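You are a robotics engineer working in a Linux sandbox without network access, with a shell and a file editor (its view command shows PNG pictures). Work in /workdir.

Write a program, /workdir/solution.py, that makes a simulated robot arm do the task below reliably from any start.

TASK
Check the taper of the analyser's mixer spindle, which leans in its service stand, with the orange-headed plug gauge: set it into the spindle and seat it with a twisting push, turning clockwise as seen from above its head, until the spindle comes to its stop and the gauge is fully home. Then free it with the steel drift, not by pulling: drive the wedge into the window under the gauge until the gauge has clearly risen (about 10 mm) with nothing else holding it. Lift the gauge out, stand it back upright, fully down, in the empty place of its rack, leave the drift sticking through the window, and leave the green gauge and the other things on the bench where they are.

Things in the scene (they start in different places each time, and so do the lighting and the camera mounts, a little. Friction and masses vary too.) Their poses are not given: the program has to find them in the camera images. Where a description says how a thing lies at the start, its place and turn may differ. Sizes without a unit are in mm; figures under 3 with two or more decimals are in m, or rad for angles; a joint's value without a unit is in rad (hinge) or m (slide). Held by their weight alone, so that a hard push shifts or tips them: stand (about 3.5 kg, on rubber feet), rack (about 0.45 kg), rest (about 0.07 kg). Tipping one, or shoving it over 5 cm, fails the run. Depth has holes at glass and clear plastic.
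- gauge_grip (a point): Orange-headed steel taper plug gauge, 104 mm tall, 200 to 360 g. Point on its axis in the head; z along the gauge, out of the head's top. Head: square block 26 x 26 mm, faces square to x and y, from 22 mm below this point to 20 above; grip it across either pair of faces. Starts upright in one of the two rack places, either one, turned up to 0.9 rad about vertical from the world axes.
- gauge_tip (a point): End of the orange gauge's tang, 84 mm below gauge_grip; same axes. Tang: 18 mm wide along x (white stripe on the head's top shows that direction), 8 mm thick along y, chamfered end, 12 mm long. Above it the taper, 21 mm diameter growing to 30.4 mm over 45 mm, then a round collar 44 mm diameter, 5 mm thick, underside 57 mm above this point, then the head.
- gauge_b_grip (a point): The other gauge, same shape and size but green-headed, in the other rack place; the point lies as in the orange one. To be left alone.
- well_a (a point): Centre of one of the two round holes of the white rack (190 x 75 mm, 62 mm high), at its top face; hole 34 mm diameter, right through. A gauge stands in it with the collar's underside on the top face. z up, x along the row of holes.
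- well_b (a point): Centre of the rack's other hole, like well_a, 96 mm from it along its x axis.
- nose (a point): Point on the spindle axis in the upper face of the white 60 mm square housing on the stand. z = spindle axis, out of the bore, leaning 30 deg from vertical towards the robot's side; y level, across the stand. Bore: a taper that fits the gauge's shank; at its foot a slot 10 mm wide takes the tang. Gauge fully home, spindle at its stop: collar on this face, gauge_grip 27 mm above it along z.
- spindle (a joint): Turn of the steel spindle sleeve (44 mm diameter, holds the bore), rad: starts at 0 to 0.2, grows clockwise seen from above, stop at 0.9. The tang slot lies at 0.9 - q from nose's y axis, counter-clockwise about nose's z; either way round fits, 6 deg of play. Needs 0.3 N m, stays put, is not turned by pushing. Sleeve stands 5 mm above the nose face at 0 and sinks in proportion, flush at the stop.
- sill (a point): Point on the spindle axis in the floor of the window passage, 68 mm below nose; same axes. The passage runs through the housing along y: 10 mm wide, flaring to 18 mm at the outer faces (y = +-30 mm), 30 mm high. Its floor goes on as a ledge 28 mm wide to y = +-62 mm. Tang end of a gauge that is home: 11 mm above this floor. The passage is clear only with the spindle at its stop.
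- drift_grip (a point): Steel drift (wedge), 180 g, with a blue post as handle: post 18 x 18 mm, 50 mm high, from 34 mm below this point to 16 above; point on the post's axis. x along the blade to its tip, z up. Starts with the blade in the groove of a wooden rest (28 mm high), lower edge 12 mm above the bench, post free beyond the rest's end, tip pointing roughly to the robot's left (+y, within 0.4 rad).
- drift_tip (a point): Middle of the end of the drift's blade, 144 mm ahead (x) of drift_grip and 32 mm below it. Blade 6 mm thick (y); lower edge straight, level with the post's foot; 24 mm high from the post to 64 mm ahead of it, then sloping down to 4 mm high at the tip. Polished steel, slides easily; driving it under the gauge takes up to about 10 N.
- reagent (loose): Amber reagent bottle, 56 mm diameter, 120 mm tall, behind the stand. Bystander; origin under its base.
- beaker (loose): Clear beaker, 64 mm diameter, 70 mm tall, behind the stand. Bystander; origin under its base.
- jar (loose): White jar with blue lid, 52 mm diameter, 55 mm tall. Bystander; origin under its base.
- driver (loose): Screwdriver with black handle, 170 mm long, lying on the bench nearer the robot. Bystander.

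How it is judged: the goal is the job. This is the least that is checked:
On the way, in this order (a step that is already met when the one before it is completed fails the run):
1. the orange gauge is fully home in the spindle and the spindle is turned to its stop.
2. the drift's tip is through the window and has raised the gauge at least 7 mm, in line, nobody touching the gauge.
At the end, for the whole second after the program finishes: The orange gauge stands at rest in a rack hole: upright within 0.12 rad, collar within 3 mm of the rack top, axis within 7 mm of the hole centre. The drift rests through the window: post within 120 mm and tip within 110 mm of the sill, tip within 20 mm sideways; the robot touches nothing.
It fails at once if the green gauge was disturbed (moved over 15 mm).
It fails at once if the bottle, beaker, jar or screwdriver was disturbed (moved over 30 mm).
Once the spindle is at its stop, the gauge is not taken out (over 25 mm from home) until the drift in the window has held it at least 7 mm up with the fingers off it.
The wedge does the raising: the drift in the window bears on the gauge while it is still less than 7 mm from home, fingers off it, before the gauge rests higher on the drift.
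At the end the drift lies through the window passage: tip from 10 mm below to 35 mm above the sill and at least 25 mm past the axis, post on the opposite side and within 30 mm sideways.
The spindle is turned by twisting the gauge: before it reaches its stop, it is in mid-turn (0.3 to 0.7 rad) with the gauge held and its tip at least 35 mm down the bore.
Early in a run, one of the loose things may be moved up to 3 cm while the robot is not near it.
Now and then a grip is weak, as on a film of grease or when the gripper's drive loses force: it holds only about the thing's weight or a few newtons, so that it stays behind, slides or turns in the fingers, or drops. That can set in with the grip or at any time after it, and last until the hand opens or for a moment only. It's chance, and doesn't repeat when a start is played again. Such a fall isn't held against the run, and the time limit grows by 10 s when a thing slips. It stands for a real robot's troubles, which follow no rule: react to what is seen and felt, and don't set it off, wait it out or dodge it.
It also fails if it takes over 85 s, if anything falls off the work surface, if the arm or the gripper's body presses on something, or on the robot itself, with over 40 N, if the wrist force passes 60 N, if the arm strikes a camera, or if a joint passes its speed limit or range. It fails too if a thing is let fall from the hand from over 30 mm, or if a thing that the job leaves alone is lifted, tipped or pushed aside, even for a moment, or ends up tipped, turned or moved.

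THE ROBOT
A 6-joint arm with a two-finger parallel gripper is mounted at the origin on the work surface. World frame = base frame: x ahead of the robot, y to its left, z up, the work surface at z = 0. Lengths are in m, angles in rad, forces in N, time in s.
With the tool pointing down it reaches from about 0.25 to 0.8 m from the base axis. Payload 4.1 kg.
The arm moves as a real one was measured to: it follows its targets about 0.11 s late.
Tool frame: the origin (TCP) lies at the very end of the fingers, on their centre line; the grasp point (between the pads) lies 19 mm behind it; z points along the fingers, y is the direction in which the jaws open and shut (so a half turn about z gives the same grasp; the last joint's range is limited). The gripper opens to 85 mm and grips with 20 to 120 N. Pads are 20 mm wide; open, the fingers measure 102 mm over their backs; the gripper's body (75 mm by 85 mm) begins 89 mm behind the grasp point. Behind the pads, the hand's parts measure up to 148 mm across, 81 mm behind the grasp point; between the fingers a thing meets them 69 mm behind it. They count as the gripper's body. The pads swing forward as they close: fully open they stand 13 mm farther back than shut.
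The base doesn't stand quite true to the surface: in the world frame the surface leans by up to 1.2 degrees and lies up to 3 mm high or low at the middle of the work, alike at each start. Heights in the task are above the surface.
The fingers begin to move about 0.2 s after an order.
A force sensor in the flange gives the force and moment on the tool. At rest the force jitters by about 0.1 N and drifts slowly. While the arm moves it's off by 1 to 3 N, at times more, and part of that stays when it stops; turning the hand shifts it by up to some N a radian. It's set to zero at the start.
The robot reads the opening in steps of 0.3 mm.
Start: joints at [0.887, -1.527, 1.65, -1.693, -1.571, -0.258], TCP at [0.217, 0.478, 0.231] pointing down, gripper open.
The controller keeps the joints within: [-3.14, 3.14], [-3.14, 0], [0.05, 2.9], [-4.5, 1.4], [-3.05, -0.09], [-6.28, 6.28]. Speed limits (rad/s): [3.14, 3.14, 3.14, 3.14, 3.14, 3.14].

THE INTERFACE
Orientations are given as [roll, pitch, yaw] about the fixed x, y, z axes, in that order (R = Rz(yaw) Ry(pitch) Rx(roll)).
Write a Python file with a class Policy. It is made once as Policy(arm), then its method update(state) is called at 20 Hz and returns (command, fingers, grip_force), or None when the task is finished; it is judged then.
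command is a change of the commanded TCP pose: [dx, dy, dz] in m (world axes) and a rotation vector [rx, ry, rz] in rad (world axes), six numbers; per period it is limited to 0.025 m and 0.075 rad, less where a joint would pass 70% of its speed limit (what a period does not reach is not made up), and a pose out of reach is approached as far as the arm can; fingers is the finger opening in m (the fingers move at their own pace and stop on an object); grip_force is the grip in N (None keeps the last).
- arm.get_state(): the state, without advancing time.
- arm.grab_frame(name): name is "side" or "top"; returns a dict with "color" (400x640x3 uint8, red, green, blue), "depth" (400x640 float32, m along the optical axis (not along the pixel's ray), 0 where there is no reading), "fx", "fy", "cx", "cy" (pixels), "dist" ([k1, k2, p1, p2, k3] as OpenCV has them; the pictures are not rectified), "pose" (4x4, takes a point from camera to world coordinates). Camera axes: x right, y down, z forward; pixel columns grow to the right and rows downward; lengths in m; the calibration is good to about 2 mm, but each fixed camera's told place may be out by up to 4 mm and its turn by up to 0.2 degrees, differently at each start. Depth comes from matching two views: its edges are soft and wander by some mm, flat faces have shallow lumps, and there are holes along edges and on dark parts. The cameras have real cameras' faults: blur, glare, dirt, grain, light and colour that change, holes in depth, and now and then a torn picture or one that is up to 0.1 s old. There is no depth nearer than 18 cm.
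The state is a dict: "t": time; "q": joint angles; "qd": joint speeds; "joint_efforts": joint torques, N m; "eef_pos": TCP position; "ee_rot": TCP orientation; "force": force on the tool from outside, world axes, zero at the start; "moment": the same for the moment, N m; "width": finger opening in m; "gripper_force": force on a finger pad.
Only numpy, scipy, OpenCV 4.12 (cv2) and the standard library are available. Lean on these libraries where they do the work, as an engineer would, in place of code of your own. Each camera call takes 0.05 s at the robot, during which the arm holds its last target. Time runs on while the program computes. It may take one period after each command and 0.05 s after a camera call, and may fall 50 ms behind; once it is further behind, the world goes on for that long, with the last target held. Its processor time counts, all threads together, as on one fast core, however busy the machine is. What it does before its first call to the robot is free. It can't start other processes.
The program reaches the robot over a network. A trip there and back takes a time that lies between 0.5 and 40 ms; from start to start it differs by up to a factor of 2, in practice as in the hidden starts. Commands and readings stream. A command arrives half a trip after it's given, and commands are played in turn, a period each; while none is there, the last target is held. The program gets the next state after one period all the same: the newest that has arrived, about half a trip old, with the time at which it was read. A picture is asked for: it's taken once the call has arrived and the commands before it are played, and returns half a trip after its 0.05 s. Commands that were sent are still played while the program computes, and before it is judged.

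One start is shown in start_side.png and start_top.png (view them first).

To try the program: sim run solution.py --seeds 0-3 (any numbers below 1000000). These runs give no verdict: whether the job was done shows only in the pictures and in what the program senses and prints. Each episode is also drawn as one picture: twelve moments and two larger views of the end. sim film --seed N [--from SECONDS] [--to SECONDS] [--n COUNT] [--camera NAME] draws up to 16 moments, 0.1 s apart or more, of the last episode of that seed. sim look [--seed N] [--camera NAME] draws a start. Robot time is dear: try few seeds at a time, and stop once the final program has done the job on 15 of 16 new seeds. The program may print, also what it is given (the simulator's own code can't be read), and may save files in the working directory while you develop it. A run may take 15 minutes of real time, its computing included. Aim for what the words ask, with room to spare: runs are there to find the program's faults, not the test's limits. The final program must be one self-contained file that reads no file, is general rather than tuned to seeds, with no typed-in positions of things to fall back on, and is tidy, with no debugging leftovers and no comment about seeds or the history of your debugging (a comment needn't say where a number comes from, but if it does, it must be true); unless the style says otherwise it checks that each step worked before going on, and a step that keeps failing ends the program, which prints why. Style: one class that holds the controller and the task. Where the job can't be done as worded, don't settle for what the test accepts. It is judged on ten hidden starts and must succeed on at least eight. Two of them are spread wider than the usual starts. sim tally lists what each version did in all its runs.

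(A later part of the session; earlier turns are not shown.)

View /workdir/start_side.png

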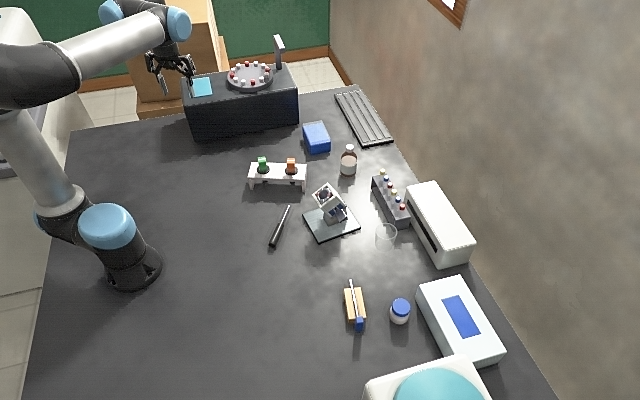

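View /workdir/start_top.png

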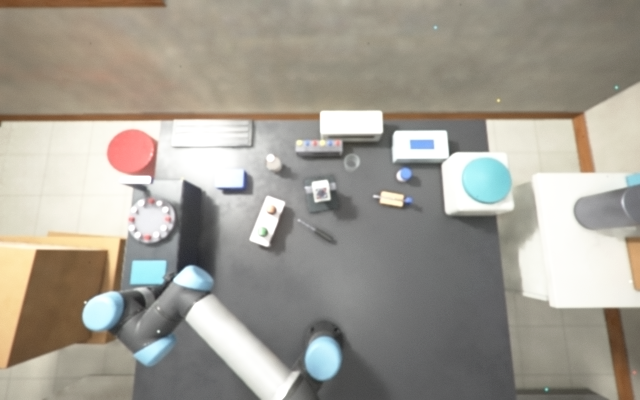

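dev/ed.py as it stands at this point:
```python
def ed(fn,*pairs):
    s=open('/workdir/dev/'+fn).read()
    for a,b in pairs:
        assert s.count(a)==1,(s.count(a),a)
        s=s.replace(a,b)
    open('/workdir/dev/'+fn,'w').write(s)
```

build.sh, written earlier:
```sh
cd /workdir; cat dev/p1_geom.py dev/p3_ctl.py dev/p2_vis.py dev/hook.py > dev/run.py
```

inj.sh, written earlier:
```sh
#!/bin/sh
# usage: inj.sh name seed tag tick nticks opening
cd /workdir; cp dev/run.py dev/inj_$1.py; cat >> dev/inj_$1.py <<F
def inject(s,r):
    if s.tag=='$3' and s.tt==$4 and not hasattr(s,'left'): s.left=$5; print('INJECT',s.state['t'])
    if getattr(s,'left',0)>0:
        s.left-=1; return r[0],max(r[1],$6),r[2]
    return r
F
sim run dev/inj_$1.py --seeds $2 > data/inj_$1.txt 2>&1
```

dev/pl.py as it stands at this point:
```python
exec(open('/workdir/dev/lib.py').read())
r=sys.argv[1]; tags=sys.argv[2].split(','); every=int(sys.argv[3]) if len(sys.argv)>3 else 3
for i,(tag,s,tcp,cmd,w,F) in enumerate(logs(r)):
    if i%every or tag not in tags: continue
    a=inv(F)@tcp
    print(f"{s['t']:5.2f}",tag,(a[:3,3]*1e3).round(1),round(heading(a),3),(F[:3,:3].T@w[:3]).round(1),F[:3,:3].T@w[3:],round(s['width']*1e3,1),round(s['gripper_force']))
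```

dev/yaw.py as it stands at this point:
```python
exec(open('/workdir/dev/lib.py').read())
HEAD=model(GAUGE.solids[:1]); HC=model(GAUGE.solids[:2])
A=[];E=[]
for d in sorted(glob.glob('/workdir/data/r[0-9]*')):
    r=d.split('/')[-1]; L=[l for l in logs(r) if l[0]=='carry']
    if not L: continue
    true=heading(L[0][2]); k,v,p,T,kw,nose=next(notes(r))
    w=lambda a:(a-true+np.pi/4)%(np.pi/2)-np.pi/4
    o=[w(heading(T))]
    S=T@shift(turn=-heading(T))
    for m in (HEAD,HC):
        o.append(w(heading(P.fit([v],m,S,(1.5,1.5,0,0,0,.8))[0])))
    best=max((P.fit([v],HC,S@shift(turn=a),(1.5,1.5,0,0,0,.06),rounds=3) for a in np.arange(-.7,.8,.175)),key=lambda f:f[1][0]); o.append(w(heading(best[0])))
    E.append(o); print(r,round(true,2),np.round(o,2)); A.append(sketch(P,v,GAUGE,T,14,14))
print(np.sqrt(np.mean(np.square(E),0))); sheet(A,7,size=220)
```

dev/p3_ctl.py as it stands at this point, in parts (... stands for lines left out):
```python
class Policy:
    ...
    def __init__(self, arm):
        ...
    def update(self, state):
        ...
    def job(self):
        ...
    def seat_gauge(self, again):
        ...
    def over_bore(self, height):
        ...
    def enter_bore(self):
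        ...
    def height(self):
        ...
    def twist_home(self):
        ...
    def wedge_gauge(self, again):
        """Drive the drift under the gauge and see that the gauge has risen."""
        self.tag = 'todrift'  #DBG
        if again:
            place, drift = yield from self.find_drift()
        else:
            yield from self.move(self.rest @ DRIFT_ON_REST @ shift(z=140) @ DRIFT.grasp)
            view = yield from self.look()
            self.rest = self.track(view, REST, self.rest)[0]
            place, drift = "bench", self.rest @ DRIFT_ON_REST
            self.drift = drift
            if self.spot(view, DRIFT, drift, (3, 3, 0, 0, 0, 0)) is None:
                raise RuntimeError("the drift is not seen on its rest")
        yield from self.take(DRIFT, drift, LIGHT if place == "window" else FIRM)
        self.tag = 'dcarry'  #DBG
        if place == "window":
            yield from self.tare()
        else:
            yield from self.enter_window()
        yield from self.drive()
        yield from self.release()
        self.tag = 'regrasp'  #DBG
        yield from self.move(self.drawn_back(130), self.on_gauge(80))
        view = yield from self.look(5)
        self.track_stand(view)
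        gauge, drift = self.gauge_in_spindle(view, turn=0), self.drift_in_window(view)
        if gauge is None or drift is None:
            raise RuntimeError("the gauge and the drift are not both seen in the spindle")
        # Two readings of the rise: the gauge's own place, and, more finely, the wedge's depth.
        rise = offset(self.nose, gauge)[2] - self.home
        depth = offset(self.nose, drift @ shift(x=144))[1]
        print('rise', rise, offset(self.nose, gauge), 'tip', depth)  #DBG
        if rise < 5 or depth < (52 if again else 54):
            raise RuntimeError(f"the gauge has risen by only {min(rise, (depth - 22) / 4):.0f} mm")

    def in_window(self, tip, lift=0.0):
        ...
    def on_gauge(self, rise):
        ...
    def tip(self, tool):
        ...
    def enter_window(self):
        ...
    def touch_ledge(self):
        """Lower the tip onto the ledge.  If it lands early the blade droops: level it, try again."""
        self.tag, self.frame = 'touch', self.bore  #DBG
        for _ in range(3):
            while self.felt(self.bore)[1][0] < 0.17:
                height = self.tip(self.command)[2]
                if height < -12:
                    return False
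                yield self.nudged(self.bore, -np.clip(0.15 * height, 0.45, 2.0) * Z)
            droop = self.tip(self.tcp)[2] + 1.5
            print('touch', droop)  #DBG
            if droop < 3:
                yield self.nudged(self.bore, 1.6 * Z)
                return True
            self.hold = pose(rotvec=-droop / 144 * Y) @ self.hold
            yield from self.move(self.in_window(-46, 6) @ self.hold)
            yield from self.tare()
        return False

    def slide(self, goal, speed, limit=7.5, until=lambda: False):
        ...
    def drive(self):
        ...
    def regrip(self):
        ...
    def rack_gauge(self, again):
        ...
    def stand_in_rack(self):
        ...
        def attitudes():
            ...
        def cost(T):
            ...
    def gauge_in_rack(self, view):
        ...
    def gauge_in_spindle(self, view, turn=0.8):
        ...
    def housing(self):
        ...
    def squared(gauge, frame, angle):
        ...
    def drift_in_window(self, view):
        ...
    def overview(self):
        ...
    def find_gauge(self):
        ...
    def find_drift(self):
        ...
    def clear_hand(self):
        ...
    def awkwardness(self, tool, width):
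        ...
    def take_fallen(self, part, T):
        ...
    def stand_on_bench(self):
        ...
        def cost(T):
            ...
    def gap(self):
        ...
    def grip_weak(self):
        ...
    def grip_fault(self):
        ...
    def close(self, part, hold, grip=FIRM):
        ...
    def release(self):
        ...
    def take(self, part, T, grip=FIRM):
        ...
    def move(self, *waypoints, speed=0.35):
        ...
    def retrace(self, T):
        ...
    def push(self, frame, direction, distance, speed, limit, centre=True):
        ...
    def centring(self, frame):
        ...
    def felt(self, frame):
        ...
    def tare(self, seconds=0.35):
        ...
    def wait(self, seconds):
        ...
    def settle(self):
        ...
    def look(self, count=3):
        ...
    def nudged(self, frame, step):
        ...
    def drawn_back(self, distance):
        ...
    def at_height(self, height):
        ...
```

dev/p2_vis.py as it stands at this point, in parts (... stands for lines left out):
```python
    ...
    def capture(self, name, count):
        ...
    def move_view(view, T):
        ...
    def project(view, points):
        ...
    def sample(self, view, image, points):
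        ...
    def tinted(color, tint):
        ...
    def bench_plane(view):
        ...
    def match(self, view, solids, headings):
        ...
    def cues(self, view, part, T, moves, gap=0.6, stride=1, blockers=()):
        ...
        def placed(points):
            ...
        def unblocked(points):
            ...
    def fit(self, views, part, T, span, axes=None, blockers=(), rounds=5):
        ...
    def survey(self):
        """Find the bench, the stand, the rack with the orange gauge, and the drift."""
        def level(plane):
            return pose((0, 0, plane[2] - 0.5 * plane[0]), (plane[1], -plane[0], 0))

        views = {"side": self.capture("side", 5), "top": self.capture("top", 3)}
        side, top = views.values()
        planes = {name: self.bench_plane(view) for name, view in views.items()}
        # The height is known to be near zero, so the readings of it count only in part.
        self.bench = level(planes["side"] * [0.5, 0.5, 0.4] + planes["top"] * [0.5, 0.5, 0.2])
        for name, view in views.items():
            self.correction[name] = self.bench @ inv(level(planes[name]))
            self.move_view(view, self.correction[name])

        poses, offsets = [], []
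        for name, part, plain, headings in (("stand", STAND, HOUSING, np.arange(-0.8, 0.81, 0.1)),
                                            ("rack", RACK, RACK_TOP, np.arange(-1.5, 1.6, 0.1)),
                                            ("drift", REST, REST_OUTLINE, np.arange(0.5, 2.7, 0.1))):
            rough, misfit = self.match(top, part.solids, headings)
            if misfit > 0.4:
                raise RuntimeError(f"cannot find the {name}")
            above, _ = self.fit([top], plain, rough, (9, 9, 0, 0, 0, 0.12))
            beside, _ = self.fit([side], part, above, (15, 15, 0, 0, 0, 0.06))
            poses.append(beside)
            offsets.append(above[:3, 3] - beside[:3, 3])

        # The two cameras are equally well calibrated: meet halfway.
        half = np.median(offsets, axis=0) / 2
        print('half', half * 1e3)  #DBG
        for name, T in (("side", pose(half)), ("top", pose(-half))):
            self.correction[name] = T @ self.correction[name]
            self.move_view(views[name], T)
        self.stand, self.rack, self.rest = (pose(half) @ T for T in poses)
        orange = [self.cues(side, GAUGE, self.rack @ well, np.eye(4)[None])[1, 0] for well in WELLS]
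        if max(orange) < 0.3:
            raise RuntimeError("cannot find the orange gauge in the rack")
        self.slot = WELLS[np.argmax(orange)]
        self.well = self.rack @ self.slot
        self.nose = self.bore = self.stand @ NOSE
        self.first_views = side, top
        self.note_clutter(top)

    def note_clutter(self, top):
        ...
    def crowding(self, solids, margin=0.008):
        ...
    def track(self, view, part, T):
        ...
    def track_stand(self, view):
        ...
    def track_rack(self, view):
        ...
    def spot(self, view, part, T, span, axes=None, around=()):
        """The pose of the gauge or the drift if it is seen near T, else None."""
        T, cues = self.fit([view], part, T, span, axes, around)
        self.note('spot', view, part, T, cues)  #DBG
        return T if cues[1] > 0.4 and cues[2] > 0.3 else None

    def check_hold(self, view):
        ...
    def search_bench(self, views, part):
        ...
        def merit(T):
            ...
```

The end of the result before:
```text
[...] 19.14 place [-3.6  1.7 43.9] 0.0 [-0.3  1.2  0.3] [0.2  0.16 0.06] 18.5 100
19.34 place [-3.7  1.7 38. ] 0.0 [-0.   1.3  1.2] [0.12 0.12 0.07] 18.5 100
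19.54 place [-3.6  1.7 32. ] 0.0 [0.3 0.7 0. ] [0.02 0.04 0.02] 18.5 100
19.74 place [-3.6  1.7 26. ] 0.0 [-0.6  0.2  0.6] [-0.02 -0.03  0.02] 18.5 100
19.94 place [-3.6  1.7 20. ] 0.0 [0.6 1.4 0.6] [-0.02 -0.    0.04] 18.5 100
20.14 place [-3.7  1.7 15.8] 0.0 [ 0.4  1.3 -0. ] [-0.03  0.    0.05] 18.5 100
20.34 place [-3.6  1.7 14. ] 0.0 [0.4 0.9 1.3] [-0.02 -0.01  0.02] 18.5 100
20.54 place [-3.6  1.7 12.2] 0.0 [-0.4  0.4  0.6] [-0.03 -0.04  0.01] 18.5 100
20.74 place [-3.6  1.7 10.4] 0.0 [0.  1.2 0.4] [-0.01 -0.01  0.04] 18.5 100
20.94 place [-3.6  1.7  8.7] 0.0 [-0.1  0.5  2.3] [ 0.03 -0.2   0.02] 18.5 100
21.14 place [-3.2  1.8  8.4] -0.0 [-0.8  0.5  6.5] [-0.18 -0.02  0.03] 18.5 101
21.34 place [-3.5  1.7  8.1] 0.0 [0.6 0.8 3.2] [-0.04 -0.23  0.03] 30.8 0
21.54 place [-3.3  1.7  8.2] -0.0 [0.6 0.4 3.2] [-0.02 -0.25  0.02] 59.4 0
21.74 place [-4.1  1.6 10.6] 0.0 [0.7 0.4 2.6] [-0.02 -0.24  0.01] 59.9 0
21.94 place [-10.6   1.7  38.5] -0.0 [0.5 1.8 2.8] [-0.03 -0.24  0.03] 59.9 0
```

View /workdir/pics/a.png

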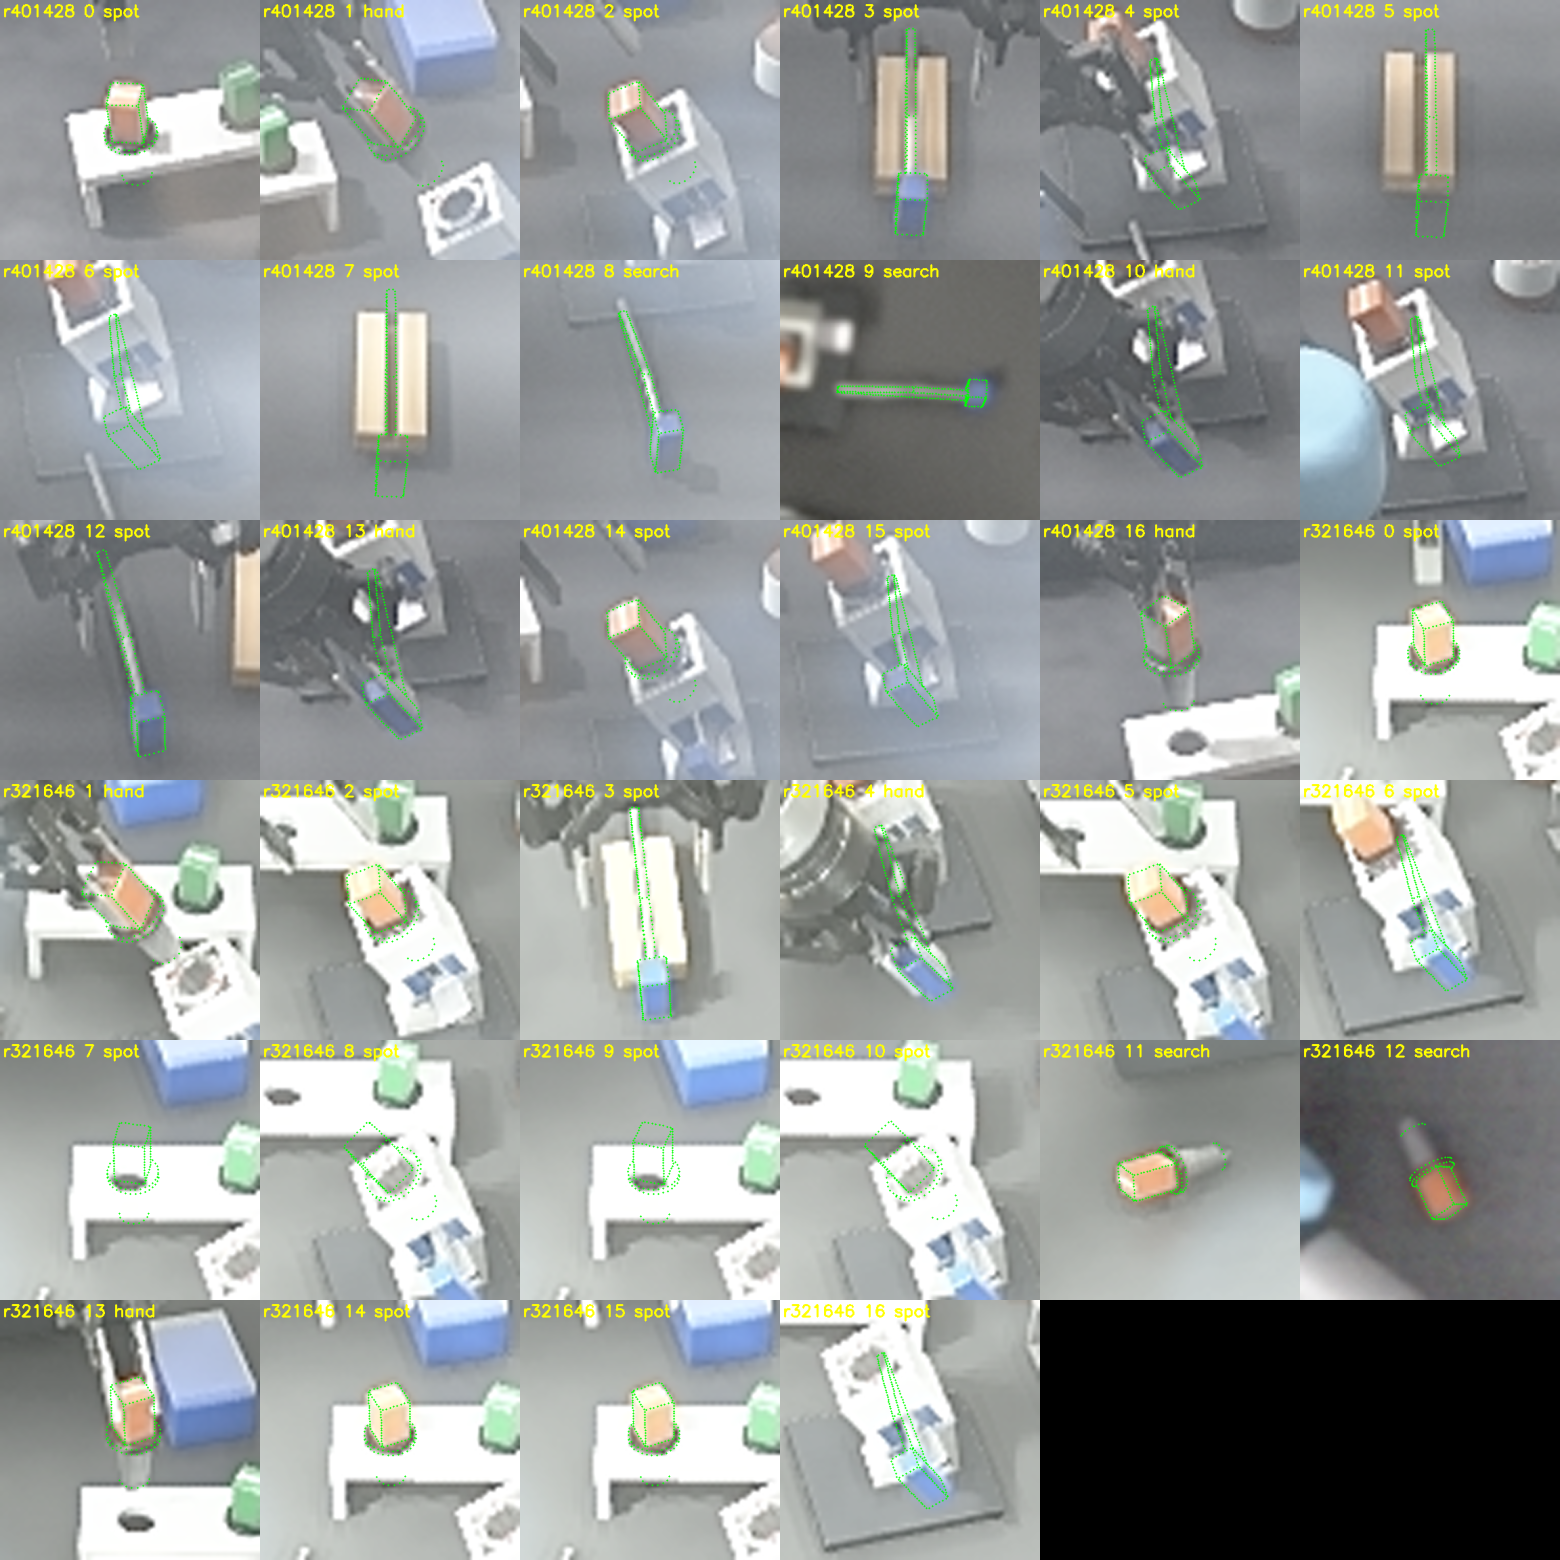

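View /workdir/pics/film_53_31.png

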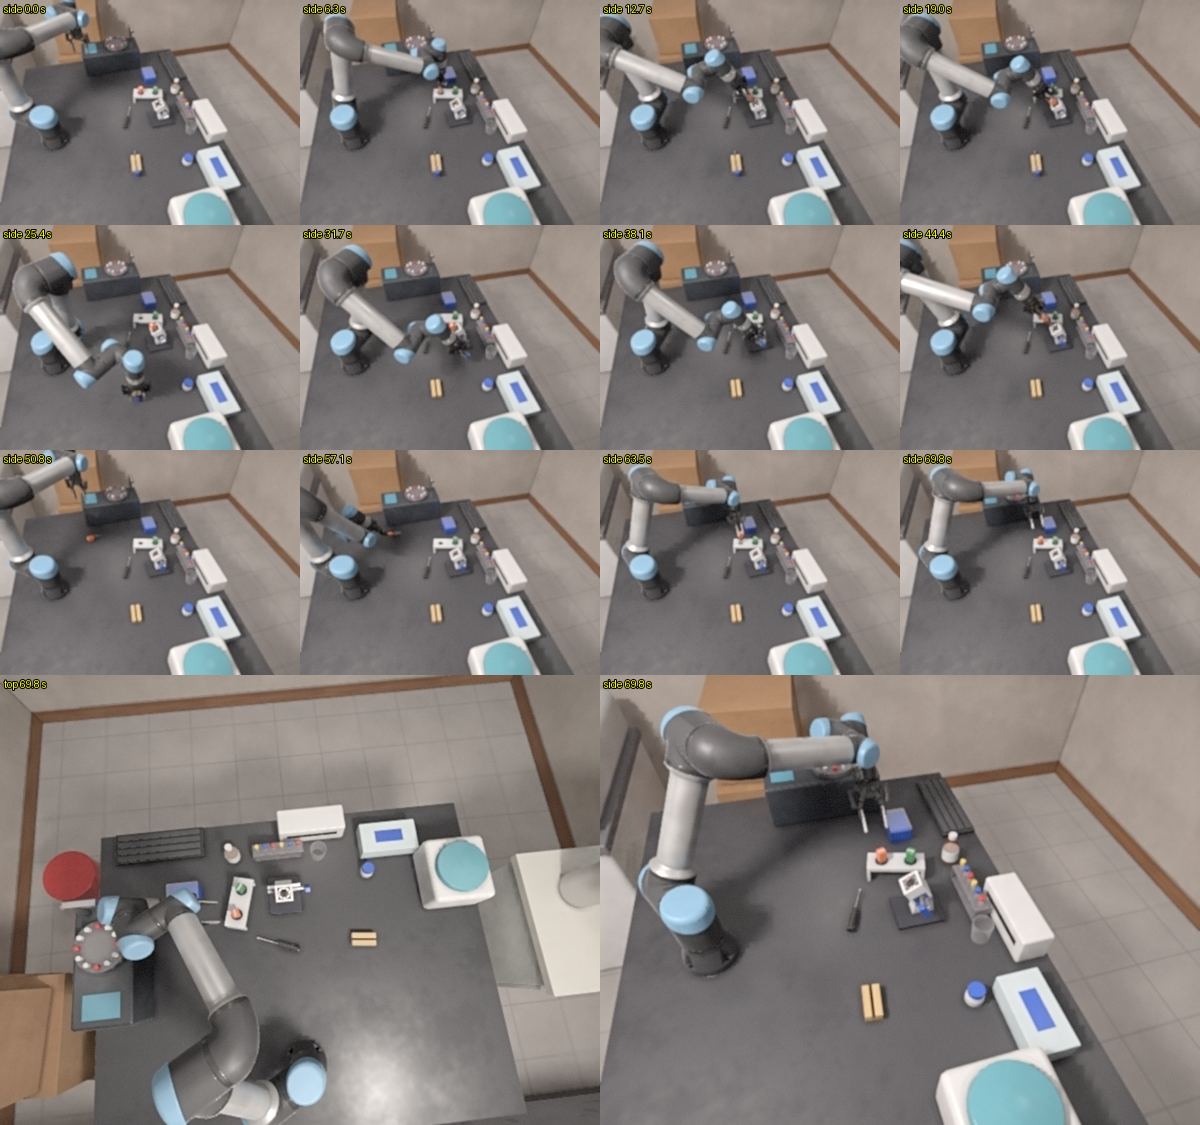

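```bash
cd /workdir; python3 - <<'E'
exec(open('/workdir/dev/lib.py').read())
R=[]
for d in sorted(glob.glob('/workdir/data/r[0-9]*')):
    for k,v,p,T,kw,nose in notes(d.split('/')[-1]):
        if k=='spot' and p is GAUGE:
            c=np.log(P.sample(v,v.color,apply(T,p.paint)[None])[0]); dep=P.cues(v,p,T,np.eye(4)[None])[2,0]
            R.append((np.clip((c[:,0]-c[:,1]-.06)/.16,0,1).mean(),np.clip((c[:,0]-(c[:,1]+c[:,2])/2-.08)/.2,0,1).mean(),dep))
R=np.array(R); t=R[:,2]>.3
print(len(R)); print(R[t][np.argsort(R[t,0])][:10]); print(R[~t][np.argsort(-R[~t,1])][:14])
E
cd dev; python3 - <<'E'
from ed import ed
ed('p3_ctl.py',
("If it lands early the blade droops: level it, try again.","If it lands early or late, level the blade and repeat."),
("if height < -12:","if height < -24:"),("if droop < 3:","if -5 < droop < 3:"))
ed('p2_vis.py',("cues[1] > 0.4 and cues[2] > 0.3 else","min(cues[1:]) > 0.28 and sum(cues[1:]) > 1.05 else"),("max(orange) < 0.3","max(orange) < 0.2"))
E
sh build.sh; sh inj.sh E 34 dcarry 33 8 0.03; cat ../data/inj_E.txt
```

```text
168
[[0.53 0.64 0.68]
 [0.54 0.69 0.66]
 [0.55 0.65 0.65]
 [0.6  0.7  0.66]
 [0.66 0.66 0.69]
 [0.69 0.69 0.52]
 [0.7  0.78 0.65]
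 [0.73 0.69 0.46]
 [0.74 0.75 0.48]
 [0.77 0.77 0.54]]
[[0.95 0.95 0.15]
 [0.92 0.94 0.22]
 [0.91 0.91 0.27]
 [0.9  0.89 0.27]
 [0.72 0.73 0.12]
 [0.69 0.7  0.1 ]
 [0.68 0.7  0.09]
 [0.67 0.69 0.1 ]
 [0.66 0.68 0.14]
 [0.62 0.65 0.15]
 [0.62 0.65 0.14]
 [0.62 0.64 0.17]
 [0.02 0.07 0.24]
 [0.04 0.07 0.19]]
seed 34: ran (85.24 s, 2.55 s of it while the program computed)
  peaks (forces smoothed over 0.04 s; joint_speed as a share of its limit): {'wrist_N': 14.54, 'joint_speed': 0.56}
  printed:
    /workdir/data/r128402
    half [-1.02 -1.75 -0.03]
        0 3.0 spot gauge [2.71 0.92 0.95]
    grip gauge 0.5 26.5 99 None
        1 9.7 hand gauge [2.52 0.87 0.86] [2.52 0.87 0.86] [-1.5  1.5  0. ] [-1.5  1.5  0. ] [ 0.  0. -0.] False
    seated [-0.45  0.94 26.43] -1.8676667434684644 0.29687041667356784 None
    stand [-0.37 -0.    0.  ] 0.003749499037351593
        2 21.1 spot gauge [2.45 0.93 0.73]
    home [-0.19 -0.   26.94]
        3 23.1 spot drift [1.98 1.   0.73]
    grip drift 1.34 18.1 101 None
    INJECT 27.575
        4 27.6 hand drift [1.94 1.   0.93] [1.87 1.   0.96] [-2.44 -0.94  4.69] [-1.13 -0.75 10.87] [0.   0.08 0.  ] False
    28.5 s, wedge_gauge: the drift slipped out of the fingers
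        5 30.2 spot drift [1.73 0.   0.21]
        6 30.2 spot drift [1.84 0.   0.01]
        7 34.8 spot drift [1.38 0.31 0.  ]
        8 34.8 spot drift [1.82 0.   0.01]
        9 34.8 search drift [2.66 1.   0.9 ] 2
        10 34.8 search drift [2.66 1.   0.9 ] 2
    fallen [ 0.59 -0.12  0.01] [ 1.    0.05 -0.  ] [251, 249, 170, 167, 77, 74]
        11 53.9 spot drift [1.45 0.34 0.  ]
        12 53.9 spot drift [2.2 1.  0.6]
    grip drift 1.6 18.1 100 None
        13 58.3 hand drift [1.89 1.   0.98] [1.9  1.   0.98] [-0.19 -0.19  1.88] [-0.38 -0.75  3.38] [ 0.   -0.04 -0.  ] False
    touch -0.2213340840755431
    onset 21.951237040339805
    driven [-0.   61.5  -0.91] [ 0.7  -9.81  0.34] 17.971705731391907 43.355441093444824
    stand [ 0. -0.  0.] -4.45052585315001e-18
        14 70.4 spot gauge [2.28 0.94 0.81]
        15 70.4 spot drift [1.38 1.   0.81]
    rise 9.375000000000082 [-3.   -0.   36.31] tip 61.12500000000003
    grip gauge -1.65 26.5 100 None
        16 76.1 hand gauge [2.28 0.95 0.82] [2.27 0.95 0.81] [-0.75  2.44 -2.25] [-0.37  1.87 -1.88] [ 0.    0.02 -0.  ] False
    rack [ 0.19 -0.94 -0.  ] 2.1053335666656494 2.1014044284820557
    placed [-0.    0.    2.13]
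        17 83.7 spot gauge [2.69 0.9  0.94]
        18 83.7 spot drift [1.4  1.   0.78]
    end tip [ -2.87  61.13 -34.  ]
    Done at 83.7 s.
seed 34 drawn, picture: /workdir/pics/film_56_34.png
1 run
```

```bash
cd /workdir/dev; python3 - <<'E'
from ed import ed
ed('p3_ctl.py',
('''(depth - 22) / 4):.0f} mm")
''','''(depth - 22) / 4):.0f} mm")
        print(f"Gauge seen {rise:.1f} mm up, the drift's tip {depth:.0f} mm past the axis.")
'''))
E
cat > final.sh <<'E'
cd /workdir; cat dev/p1_geom.py dev/p3_ctl.py dev/p2_vis.py | grep -v '#DBG' > solution.py
E
sh final.sh; cd ..; awk 'length>100{print FILENAME": "FNR": "length}' solution.py; cat solution.py | sed -n '1,20p;135,600p'
```

```text
solution.py: 270: 104
solution.py: 280: 102
solution.py: 477: 106
solution.py: 613: 101
solution.py: 703: 101
solution.py: 902: 101
solution.py: 974: 104
solution.py: 975: 102
"""Seat the orange plug gauge in the leaning spindle, free it with the drift, rack it again.

Parts are found by matching height templates and then fitting edge models to the pictures.
The side camera measures; the top camera and touch correct its calibration.  Every contact
is made under force control.  Poses are 4x4 matrices in the frames the task describes.
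"""
from types import SimpleNamespace

import cv2
import numpy as np
from numpy.linalg import inv, norm
from scipy import ndimage
from scipy.spatial import ConvexHull
from scipy.spatial.transform import Rotation

cv2.setNumThreads(1)

MM = 1e-3
DT = 0.05
FIRM, LIGHT = 100.0, 40.0                       # grip forces
# swing: the least and the most turn in the fingers that the camera is to look for, rad.
GAUGE = model(gauge_solids() + [disc(12.8, (-72, -27))], name="gauge", width=26, tint=(0, 1),
              paint=lattice((-10, 0, 10), (-10, 0, 10), (-18, -9, 0, 9, 17)) * MM,
              core=lattice((-5, 5), (-5, 5), np.arange(-70, 16, 7)) * MM,
              grasp=shift(z=-14) @ FLIP, swing=(0.12, 0.72))
DRIFT = model(drift_solids(), name="drift", width=18, tint=(2, 0),
              paint=lattice((-6, 0, 6), (-6, 0, 6), (-30, -20, -9, 2, 12)) * MM,
              core=np.vstack([lattice([0], [0], np.arange(-28, 13, 8)),
                              lattice(np.arange(16, 90, 8), [0], (-28, -20)),
                              lattice(np.arange(96, 130, 8), [0], [-29])]) * MM,
              grasp=shift(z=-17, turn=np.pi) @ FLIP, swing=(0.38, 1.3))


def hand_solids(width, T):
    """Fingers, linkage, body and wrist around the tool pose T, opened to a width in mm."""
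    half = width / 2
    return [box((-11, 11), (half, half + 9), (-60, 0), T),
            box((-11, 11), (-half - 9, -half), (-60, 0), T),
            box((-20, 20), (-half - 35, half + 35), (-110, -55), T),
            box((-45, 45), (-45, 45), (-330, -105), T)]


class Policy:
    """The task is one generator that yields a tool pose per period; update() plays it."""

    def __init__(self, arm):
        self.arm = arm
        self.rays, self.correction = {}, {}
        self.opening, self.grip = 0.06, FIRM
        self.command = None
        self.recent, self.bias = [], np.zeros(6)
        self.held = self.hold = None            # the part in the hand, the tool's pose on it
        self.seated_turn = -np.pi / 2           # the seated gauge's angle about the spindle
        self.steps = self.job()

    def update(self, state):
        self.state = state
        self.tcp = pose(state["eef_pos"], Rotation.from_euler("xyz", state["ee_rot"]).as_rotvec())
        self.recent = self.recent[-3:] + [np.r_[state["force"], state["moment"]]]
        if self.command is None:
            self.command = self.parking = self.tcp
        try:
            if self.held and self.gap() < self.held.width - 9:
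                name, self.held = self.held.name, None
                target = self.steps.throw(RuntimeError(f"the {name} slipped out of the fingers"))
            else:
                target = next(self.steps)
        except StopIteration:
            return None
        except RuntimeError as error:
            print(f"Stopped at {state['t']:.1f} s: {error}")
            return None
        change = np.r_[target[:3, 3] - self.command[:3, 3],
                       rotvec(target[:3, :3] @ self.command[:3, :3].T)]
        self.command = target
        return change, self.opening, self.grip

    # ------------------------------------------------------------ the task
    def job(self):
        self.survey()
        for step in (self.seat_gauge, self.wedge_gauge, self.rack_gauge):
            for attempt in range(5):
                try:
                    if attempt:
                        yield from self.clear_hand()
                    yield from step(attempt > 0)
                    break
                except RuntimeError as error:
                    trouble = error
                    print(f"{self.state['t']:.1f} s, {step.__name__}: {trouble}")
            else:
                raise RuntimeError(f"{step.__name__} keeps failing: {trouble}")
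        print(f"Done at {self.state['t']:.1f} s.")

    def seat_gauge(self, again):
        """Take the gauge to the spindle and twist it home."""
        if again:
            place, gauge = yield from self.find_gauge()
        else:
            yield from self.move(self.well @ shift(z=100) @ GAUGE.grasp)
            view = yield from self.look(5)
            self.rack = self.track(view, RACK, self.rack)[0]
            self.well = self.rack @ self.slot
            place, gauge = "rack", self.gauge_in_rack(view)
            if gauge is None:
                raise RuntimeError("the gauge is not seen in the rack")
        gauge = yield from self.take(GAUGE, gauge)
        if place == "rack":
            self.well = gauge
            yield from self.move(self.drawn_back(150), self.over_bore(135))
            self.stand = self.track((yield from self.look()), STAND, self.stand)[0]
            self.nose = self.bore = self.stand @ NOSE
            yield from self.enter_bore()
        yield from self.twist_home()
        yield from self.release()
        yield from self.move(self.drawn_back(75))
        view = yield from self.look(5)
        self.track_stand(view)
        gauge = self.gauge_in_spindle(view, turn=0)
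        if gauge is None or offset(self.nose, gauge)[2] > HOME + 7:
            raise RuntimeError("the gauge is not seen home in the spindle")
        self.home = offset(self.nose, gauge)[2]

    def over_bore(self, height):
        """Tool pose with the tang within the play of every angle the slot may start at."""
        return self.nose @ shift(z=height, turn=0.85 - np.pi / 2) @ self.hold

    def enter_bore(self):
        """Lower the gauge until it bears in the spindle, feeling for the bore if need be."""
        ring = [(r * np.cos(a), r * np.sin(a)) for r, count in ((0, 2), (5, 6), (9, 6))
                for a in np.arange(count) * 2 * np.pi / count]
        for attempt, (x, y) in enumerate(ring):
            if attempt in (0, 1, 8):
                yield from self.move(self.over_bore(118))
                error, shifted = self.check_hold((yield from self.look()))
                if shifted:
                    raise RuntimeError("the gauge has shifted in the fingers")
                aim = -0.8 * error @ self.nose[:3, :3] / MM
            aside = self.nose @ shift(aim[0] + x, aim[1] + y) @ inv(self.nose)
            yield from self.move(aside @ self.over_bore(97))
            yield from self.tare()
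            if not (yield from self.push(self.nose, -Z, 29, 14, 6)):
                break
            yield from self.move(self.drawn_back(97 - self.height()))
        else:
            yield from self.move(self.over_bore(135))
            raise RuntimeError("the gauge does not enter the bore")
        if not (yield from self.push(self.nose, -Z, 20, 20, 7)):
            yield from self.push(self.nose, -Z, 30, 8, 5)

    def height(self):
        """Commanded height of the held gauge above the nose, mm."""
        return offset(self.nose, self.command @ inv(self.hold))[2]

    def twist_home(self):
        """Push with 10 N and turn clockwise while the gauge bears: it finds the slot, then the stop."""
        stopped, side_load = False, 0.0
        for _ in range(round(14 / DT)):
            force, moment = self.felt(self.nose)
            stopped = moment[2] > 0.7
            side_load += 0.05 * (norm(moment[:2]) - side_load)
            if stopped or side_load > 1.8 or self.height() < HOME - 14 or self.grip_fault():
                break
            turn = 0.018 * np.clip((force[2] - 3) / 3, 0, 1)
            sink = 0.012 * (10 - force[2]) + 0.25 * (force[2] < 2) + 5.5 * turn * (moment[2] > 0.15)
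            yield self.nudged(self.nose, 0.4 * self.centring(self.nose) - sink * Z) @ shift(turn=turn)
        for _ in range(6 * int(stopped)):
            yield self.nudged(self.nose, 0.012 * (self.felt(self.nose)[0][2] - 15) * Z)
        seated, fault = inv(self.nose) @ self.tcp @ inv(self.hold), self.grip_fault()
        # At the stop the head is square to the housing, but for the play and the hand's wind-up.
        past = (-heading(seated) + np.pi / 4) % (np.pi / 2) - np.pi / 4
        if fault or not stopped or not 0.08 < past < 0.55:
            if norm(seated[:2, 3]) < 14 * MM:   # in the bore, where it can safely be let go
                yield from self.release()
            else:
                yield from self.move(self.drawn_back(100), speed=0.06)
            raise RuntimeError(fault or "the spindle has not come to its stop")
        yield from self.move(self.command @ shift(turn=-0.12))
        self.bore = self.nose @ pose(seated[:3, 3] * [1, 1, 0])        # the nose as felt
        self.seated_turn = -np.pi / 2 - past + 0.14

    def wedge_gauge(self, again):
        """Drive the drift under the gauge and see that the gauge has risen."""
        if again:
            place, drift = yield from self.find_drift()
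        else:
            yield from self.move(self.rest @ DRIFT_ON_REST @ shift(z=140) @ DRIFT.grasp)
            view = yield from self.look()
            self.rest = self.track(view, REST, self.rest)[0]
            place, drift = "bench", self.rest @ DRIFT_ON_REST
            self.drift = drift
            if self.spot(view, DRIFT, drift, (3, 3, 0, 0, 0, 0)) is None:
                raise RuntimeError("the drift is not seen on its rest")
        yield from self.take(DRIFT, drift, LIGHT if place == "window" else FIRM)
        if place == "window":
            yield from self.tare()
        else:
            yield from self.enter_window()
        yield from self.drive()
        yield from self.release()
        yield from self.move(self.drawn_back(130), self.on_gauge(80))
        view = yield from self.look(5)
        self.track_stand(view)
        gauge, drift = self.gauge_in_spindle(view, turn=0), self.drift_in_window(view)
        if gauge is None or drift is None:
            raise RuntimeError("the gauge and the drift are not both seen in the spindle")
        # Two readings of the rise: the gauge's own place, and, more finely, the wedge's depth.
        rise = offset(self.nose, gauge)[2] - self.home
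        depth = offset(self.nose, drift @ shift(x=144))[1]
        if rise < 5 or depth < (52 if again else 54):
            raise RuntimeError(f"the gauge has risen by only {min(rise, (depth - 22) / 4):.0f} mm")
        print(f"Gauge seen {rise:.1f} mm up, the drift's tip {depth:.0f} mm past the axis.")

    def in_window(self, tip, lift=0.0):
        """Drift pose with its tip a distance past the axis and its edge above the sill, mm."""
        return self.bore @ shift(0, tip - 144, lift - 34, np.pi / 2)

    def on_gauge(self, rise):
        return self.bore @ shift(z=HOME + rise, turn=self.seated_turn) @ GAUGE.grasp

    def tip(self, tool):
        """Place of the end of the held drift's lower edge for a tool pose: mm from the sill."""
        return offset(self.bore @ shift(z=-68), tool @ inv(self.hold) @ shift(144, 0, -34))

    def enter_window(self):
        """Carry the drift to the stand and put its tip through the window's mouth."""
        yield from self.move(self.drawn_back(120), self.in_window(-46, 50) @ self.hold)
        if self.check_hold((yield from self.look()))[1]:
            raise RuntimeError("the drift has swung in the fingers")
        yield from self.tare(0.2)
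        trouble = "the drift's tip does not meet the ledge"
        if (yield from self.touch_ledge()):
            trouble = "the drift is blocked in the window"
            start = self.command
            for aside in (0, 5, -5, 9, -9):
                yield from self.move(self.bore @ shift(x=aside) @ inv(self.bore) @ start)
                if (yield from self.slide(5, 22)):
                    return
                back = (-46 - self.tip(self.command)[1]) * Y
                yield from self.move(self.nudged(self.bore, back), speed=0.1)
        yield from self.move(self.in_window(-75, 55) @ self.hold, speed=0.15)
        raise RuntimeError(trouble)

    def touch_ledge(self):
        """Lower the tip onto the ledge.  If it lands early or late, level the blade and repeat."""
        for _ in range(3):
            while self.felt(self.bore)[1][0] < 0.17:
                height = self.tip(self.command)[2]
                if height < -24:
                    return False
                yield self.nudged(self.bore, -np.clip(0.15 * height, 0.45, 2.0) * Z)
            droop = self.tip(self.tcp)[2] + 1.5
            if -5 < droop < 3:
                yield self.nudged(self.bore, 1.6 * Z)
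                return True
            self.hold = pose(rotvec=-droop / 144 * Y) @ self.hold
            yield from self.move(self.in_window(-46, 6) @ self.hold)
            yield from self.tare()
        return False

    def slide(self, goal, speed, limit=7.5, until=lambda: False):
        """Slide the tip in to a goal (mm past the axis), yielding sideways and in height.

        False if a force over limit stops it.
        """
        while self.tip(self.command)[1] < goal and not until():
            force, _ = self.felt(self.bore)
            if -force[1] > limit:
                return False
            excess = force - np.clip(force, (-1.5, -np.inf, -1.0), (1.5, np.inf, 4.0))
            yield self.nudged(self.bore, np.clip(0.025 * excess, -0.4, 0.4) + speed * DT * Y)
        return True

    def drive(self):
        """Drive the wedge, which rises 1 in 4, under the gauge until it is tight.

        It meets the roof of the sleeve's window some 36 mm after the tang, with the gauge
        about 9 mm up; pushing much harder than 10 N there jams it and shoves the stand.
        To get that far it must lie flat on the sill, so it is let down and gripped afresh.
        """
        goal = 72
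        if self.tip(self.command)[1] < 10:
            yield from self.slide(5, 22)
            free = self.felt(self.bore)[1][0]
            yield from self.slide(33, 22, until=lambda: self.felt(self.bore)[1][0] < free - 0.25)
            met = self.tip(self.tcp)[1]
            goal = np.clip(met + 46, 60, 72)
            yield from self.slide(max(met + 20, 38), 22, until=self.grip_weak)
            yield from self.regrip()
        for _ in range(2):
            if (yield from self.slide(goal - 17, 18, until=self.grip_weak)):
                yield from self.slide(goal, 7, 10, until=self.grip_weak)
            if not self.grip_weak():
                break
            yield from self.regrip()
        yield from self.wait(0.15)

    def regrip(self):
        self.opening = (DRIFT.width + 8) * MM
        yield from self.wait(0.45)
        yield from self.close(DRIFT, self.hold, LIGHT)
        yield from self.tare(0.1)

    def rack_gauge(self, again):
        """Lift the freed gauge out and stand it in the rack."""
        place = (yield from self.find_gauge())[0] if again else "spindle"
        if place == "spindle":
            yield from self.take(GAUGE, self.on_gauge(9) @ inv(GAUGE.grasp))
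            if (yield from self.push(self.bore, Z, 20, 30, 15)):
                yield from self.release()
                raise RuntimeError("the gauge does not come free")
            yield from self.move(self.drawn_back(70))
            yield from self.stand_in_rack()
        view = yield from self.look()
        if self.gauge_in_rack(view) is None:
            raise RuntimeError("the gauge is not seen standing in the rack")
        drift = self.drift_in_window(view)
        if drift is None or offset(self.nose, drift @ shift(x=144))[1] < 35:
            raise RuntimeError("the drift is no longer seen through the window")

    def stand_in_rack(self):
        """Stand the held gauge in its hole, however it sits in the fingers, and let go."""
        def attitudes():
            """The gauge's poses for showing it to the camera and for putting it down."""
            if self.hold[2, 2] < -0.9:          # corner first, then as it was picked up
                return self.well @ shift(turn=-0.9 - heading(self.well)), self.well
            best = min((self.well @ shift(turn=a) for a in np.arange(12) * np.pi / 6), key=cost)
            return best, best

        def cost(T):
            """Held aslant, the hand should lean where there is room and away from the camera."""
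            tool = T @ self.hold
            return self.awkwardness(tool, GAUGE.width + 30) + 60 * max(0, tool[1, 2])

        shown, upright = attitudes()
        yield from self.move(shown @ shift(z=150) @ self.hold, shown @ shift(z=95) @ self.hold)
        for _ in range(3):
            view = yield from self.look()
            error, shifted = self.check_hold(view)
            if not (self.track_rack(view) or shifted):
                break
            shown, upright = attitudes()
            yield from self.move(shown @ shift(z=135) @ self.hold, shown @ shift(z=95) @ self.hold)
        if self.hold is not GAUGE.grasp:        # no longer as it was picked up: go by the picture
            upright = pose(-error * [0.7, 0.7, 0]) @ upright
        for x, y in ((0, 0), (7, 0), (-7, 0), (0, 7), (0, -7)):
            yield from self.move(upright @ shift(x, y, 66) @ self.hold)
            yield from self.tare()
            if not (yield from self.push(upright, -Z, 26, 18, 3.5)):
                break
            yield from self.move(self.nudged(upright, 20 * Z))
        else:
            yield from self.move(upright @ shift(z=150) @ self.hold)
            raise RuntimeError("the gauge does not enter the rack")
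        if not (yield from self.push(upright, -Z, 30, 30, 5)):
            yield from self.push(upright, -Z, 20, 9, 5)
        yield from self.release()
        yield from self.move(self.drawn_back(85))

    # ------------------------------------------------------------ finding parts, recovering
    def gauge_in_rack(self, view):
        gauge = self.spot(view, GAUGE, self.well @ shift(turn=-heading(self.well)),
                          (6, 6, 0, 0, 0, 0.8), around=[box((-40, 40), (-37, 37), (-35, -28), self.well)])
        if gauge is None:
            return None
        gauge, _ = self.fit([view], HEAD, gauge, (1.5, 1.5, 0, 0, 0, 0.8))
        gauge, _ = self.fit([view], GAUGE, gauge, (1.5, 1.5, 0, 0, 0, 0.06))
        return self.squared(gauge, self.bench, 0)

    def gauge_in_spindle(self, view, turn=0.8):
        gauge = self.spot(view, GAUGE, self.nose @ shift(z=HOME + 8, turn=self.seated_turn),
                          (3, 0, 15, 0, 0, turn), self.nose, [self.housing()])
        return None if gauge is None else self.squared(gauge, self.nose, -1.2)

    def housing(self):
        return box((-30, 30), (-30, 30), (-80, -1), self.nose)

    @staticmethod
    def squared(gauge, frame, angle):
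        """Of the four poses that fit the square head, the one nearest an angle in a frame."""
        quarters = np.round((angle - heading(inv(frame) @ gauge)) / (np.pi / 2))
        return gauge @ shift(turn=quarters * np.pi / 2)

    def drift_in_window(self, view):
        lying = self.nose @ shift(-2.5, -105, -34, np.pi / 2)      # leaning on the lower wall
        return self.spot(view, DRIFT, lying, (36, 3, 0, 0, 0, 0), around=[self.housing()])

    def overview(self):
        """Both views with the arm out of the way."""
        yield from self.move(self.at_height(0.25), self.parking @ shift(z=-30))
        views = [(yield from self.look()), self.capture("top", 3)]
        self.note_clutter(views[1])
        return views

    def find_gauge(self):
        """Where the gauge is now, and its pose.  A fallen one is first stood in the rack."""
        for attempt in range(3):
            views = (yield from self.overview()) if attempt == 1 else [(yield from self.look())]
            self.track_stand(views[0])
            for place, find in (("rack", self.gauge_in_rack), ("spindle", self.gauge_in_spindle)):
                gauge = find(views[0])
                if gauge is not None:
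                    return place, gauge
            if attempt == 1:
                gauge = self.search_bench(views, GAUGE)
                if gauge is None:
                    break
                yield from self.take_fallen(GAUGE, gauge)
                yield from self.stand_in_rack()
        raise RuntimeError("the gauge is nowhere to be seen")

    def find_drift(self):
        """Where the drift is now, and its pose.  One lying on its side is first stood up."""
        for attempt in range(3):
            views = (yield from self.overview()) if attempt == 1 else [(yield from self.look())]
            drift = self.drift_in_window(views[0])
            if drift is not None:
                return "window", self.in_window(offset(self.nose, drift)[1] + 144)
            drift = self.spot(views[0], DRIFT, self.drift, (9, 9, 0, 0, 0, 0.12))
            if drift is not None:
                return "bench", drift
            if attempt == 1:
                drift = self.search_bench(views, DRIFT)
                if drift is None:
                    break
                if drift[2, 2] > 0.7:
                    return "bench", drift
                yield from self.take_fallen(DRIFT, drift)
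                yield from self.stand_on_bench()
        raise RuntimeError("the drift is nowhere to be seen")

    def clear_hand(self):
        """After trouble: put down what is held, and draw the open hand clear."""
        if self.held is GAUGE:
            yield from self.move(self.at_height(0.24))
            yield from self.stand_in_rack()
        elif self.held is DRIFT:
            yield from self.stand_on_bench()
        else:
            yield from self.wait(0.3)
            yield from self.release()
            yield from self.move(self.drawn_back(70 * (self.command[2, 3] < 0.21)))

    def awkwardness(self, tool, width):
        """Cost of a hand pose: things in its way, a wrist out of easy reach, a long way to turn."""
        reach = norm(apply(tool, -0.28 * Z)[:2])
        return (self.crowding(hand_solids(width, tool)) + 2000 * max(0, 0.3 - reach, reach - 0.68)
                + 3 * norm(rotvec(tool[:3, :3] @ self.command[:3, :3].T)))

    def take_fallen(self, part, T):
        """Pick up a lying part by its handle, the hand leaning towards the handle's top."""
        up = T[:3, 2] * [1, 1, 0] / norm(T[:2, 2])
        handle = apply(T, (5 if part is GAUGE else 7) * MM * Z)
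        floor = min(apply(self.bench, handle * [1, 1, 0])[2], handle[2] - part.width / 2 * MM)
        floor = max(floor, handle[2] - 0.03)
        self.clutter = self.clutter[norm(self.clutter - handle, axis=1) > 0.04]
        choices = []
        for lean in (0.8, 0.6, 0.4):
            z = -np.sin(lean) * up - np.cos(lean) * Z
            depth = (handle[2] - floor - 3 * MM - 11 * MM * np.sin(lean)) / np.cos(lean)
            for y in (np.cross(Z, up), np.cross(up, Z)):
                tool = pose(handle + z * np.clip(depth, 0, 12 * MM))
                tool[:3, :3] = np.c_[np.cross(y, z), y, z]
                choices.append((self.awkwardness(tool, part.width + 24) + 20 * (0.8 - lean), tool))
        cost, tool = min(choices, key=lambda choice: choice[0])
        if cost > 90:
            raise RuntimeError(f"the fallen {part.name} lies where the hand cannot get at it")
        self.opening = (part.width + 24) * MM
        over = tool @ shift(z=-60)
        yield from self.move(pose((0.25 - over[2, 3]) * Z) @ over, over)
        yield from self.settle()
        yield from self.move(over, tool, speed=0.07)
        yield from self.close(part, inv(T) @ tool)
        yield from self.move(self.nudged(self.bench, 30 * Z), speed=0.1)
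        yield from self.move(self.at_height(0.26))

    def stand_on_bench(self):
        """Stand the held drift upright on a clear patch of the bench and let go."""

        def cost(T):
            room = box((-30, 160), (-30, 30), (-34, 20), T)
            return (self.crowding([room]) + self.awkwardness(T @ self.hold, 60)
                    + 50 * norm(T[:3, 3] - self.rest[:3, 3]))

        square = self.rest @ shift(z=34, turn=np.pi / 2 - heading(self.rest))
        upright = min((square @ shift(x, y) for x in (-60, -30, 0) for y in (-90, 0, 80, 120, 160)),
```

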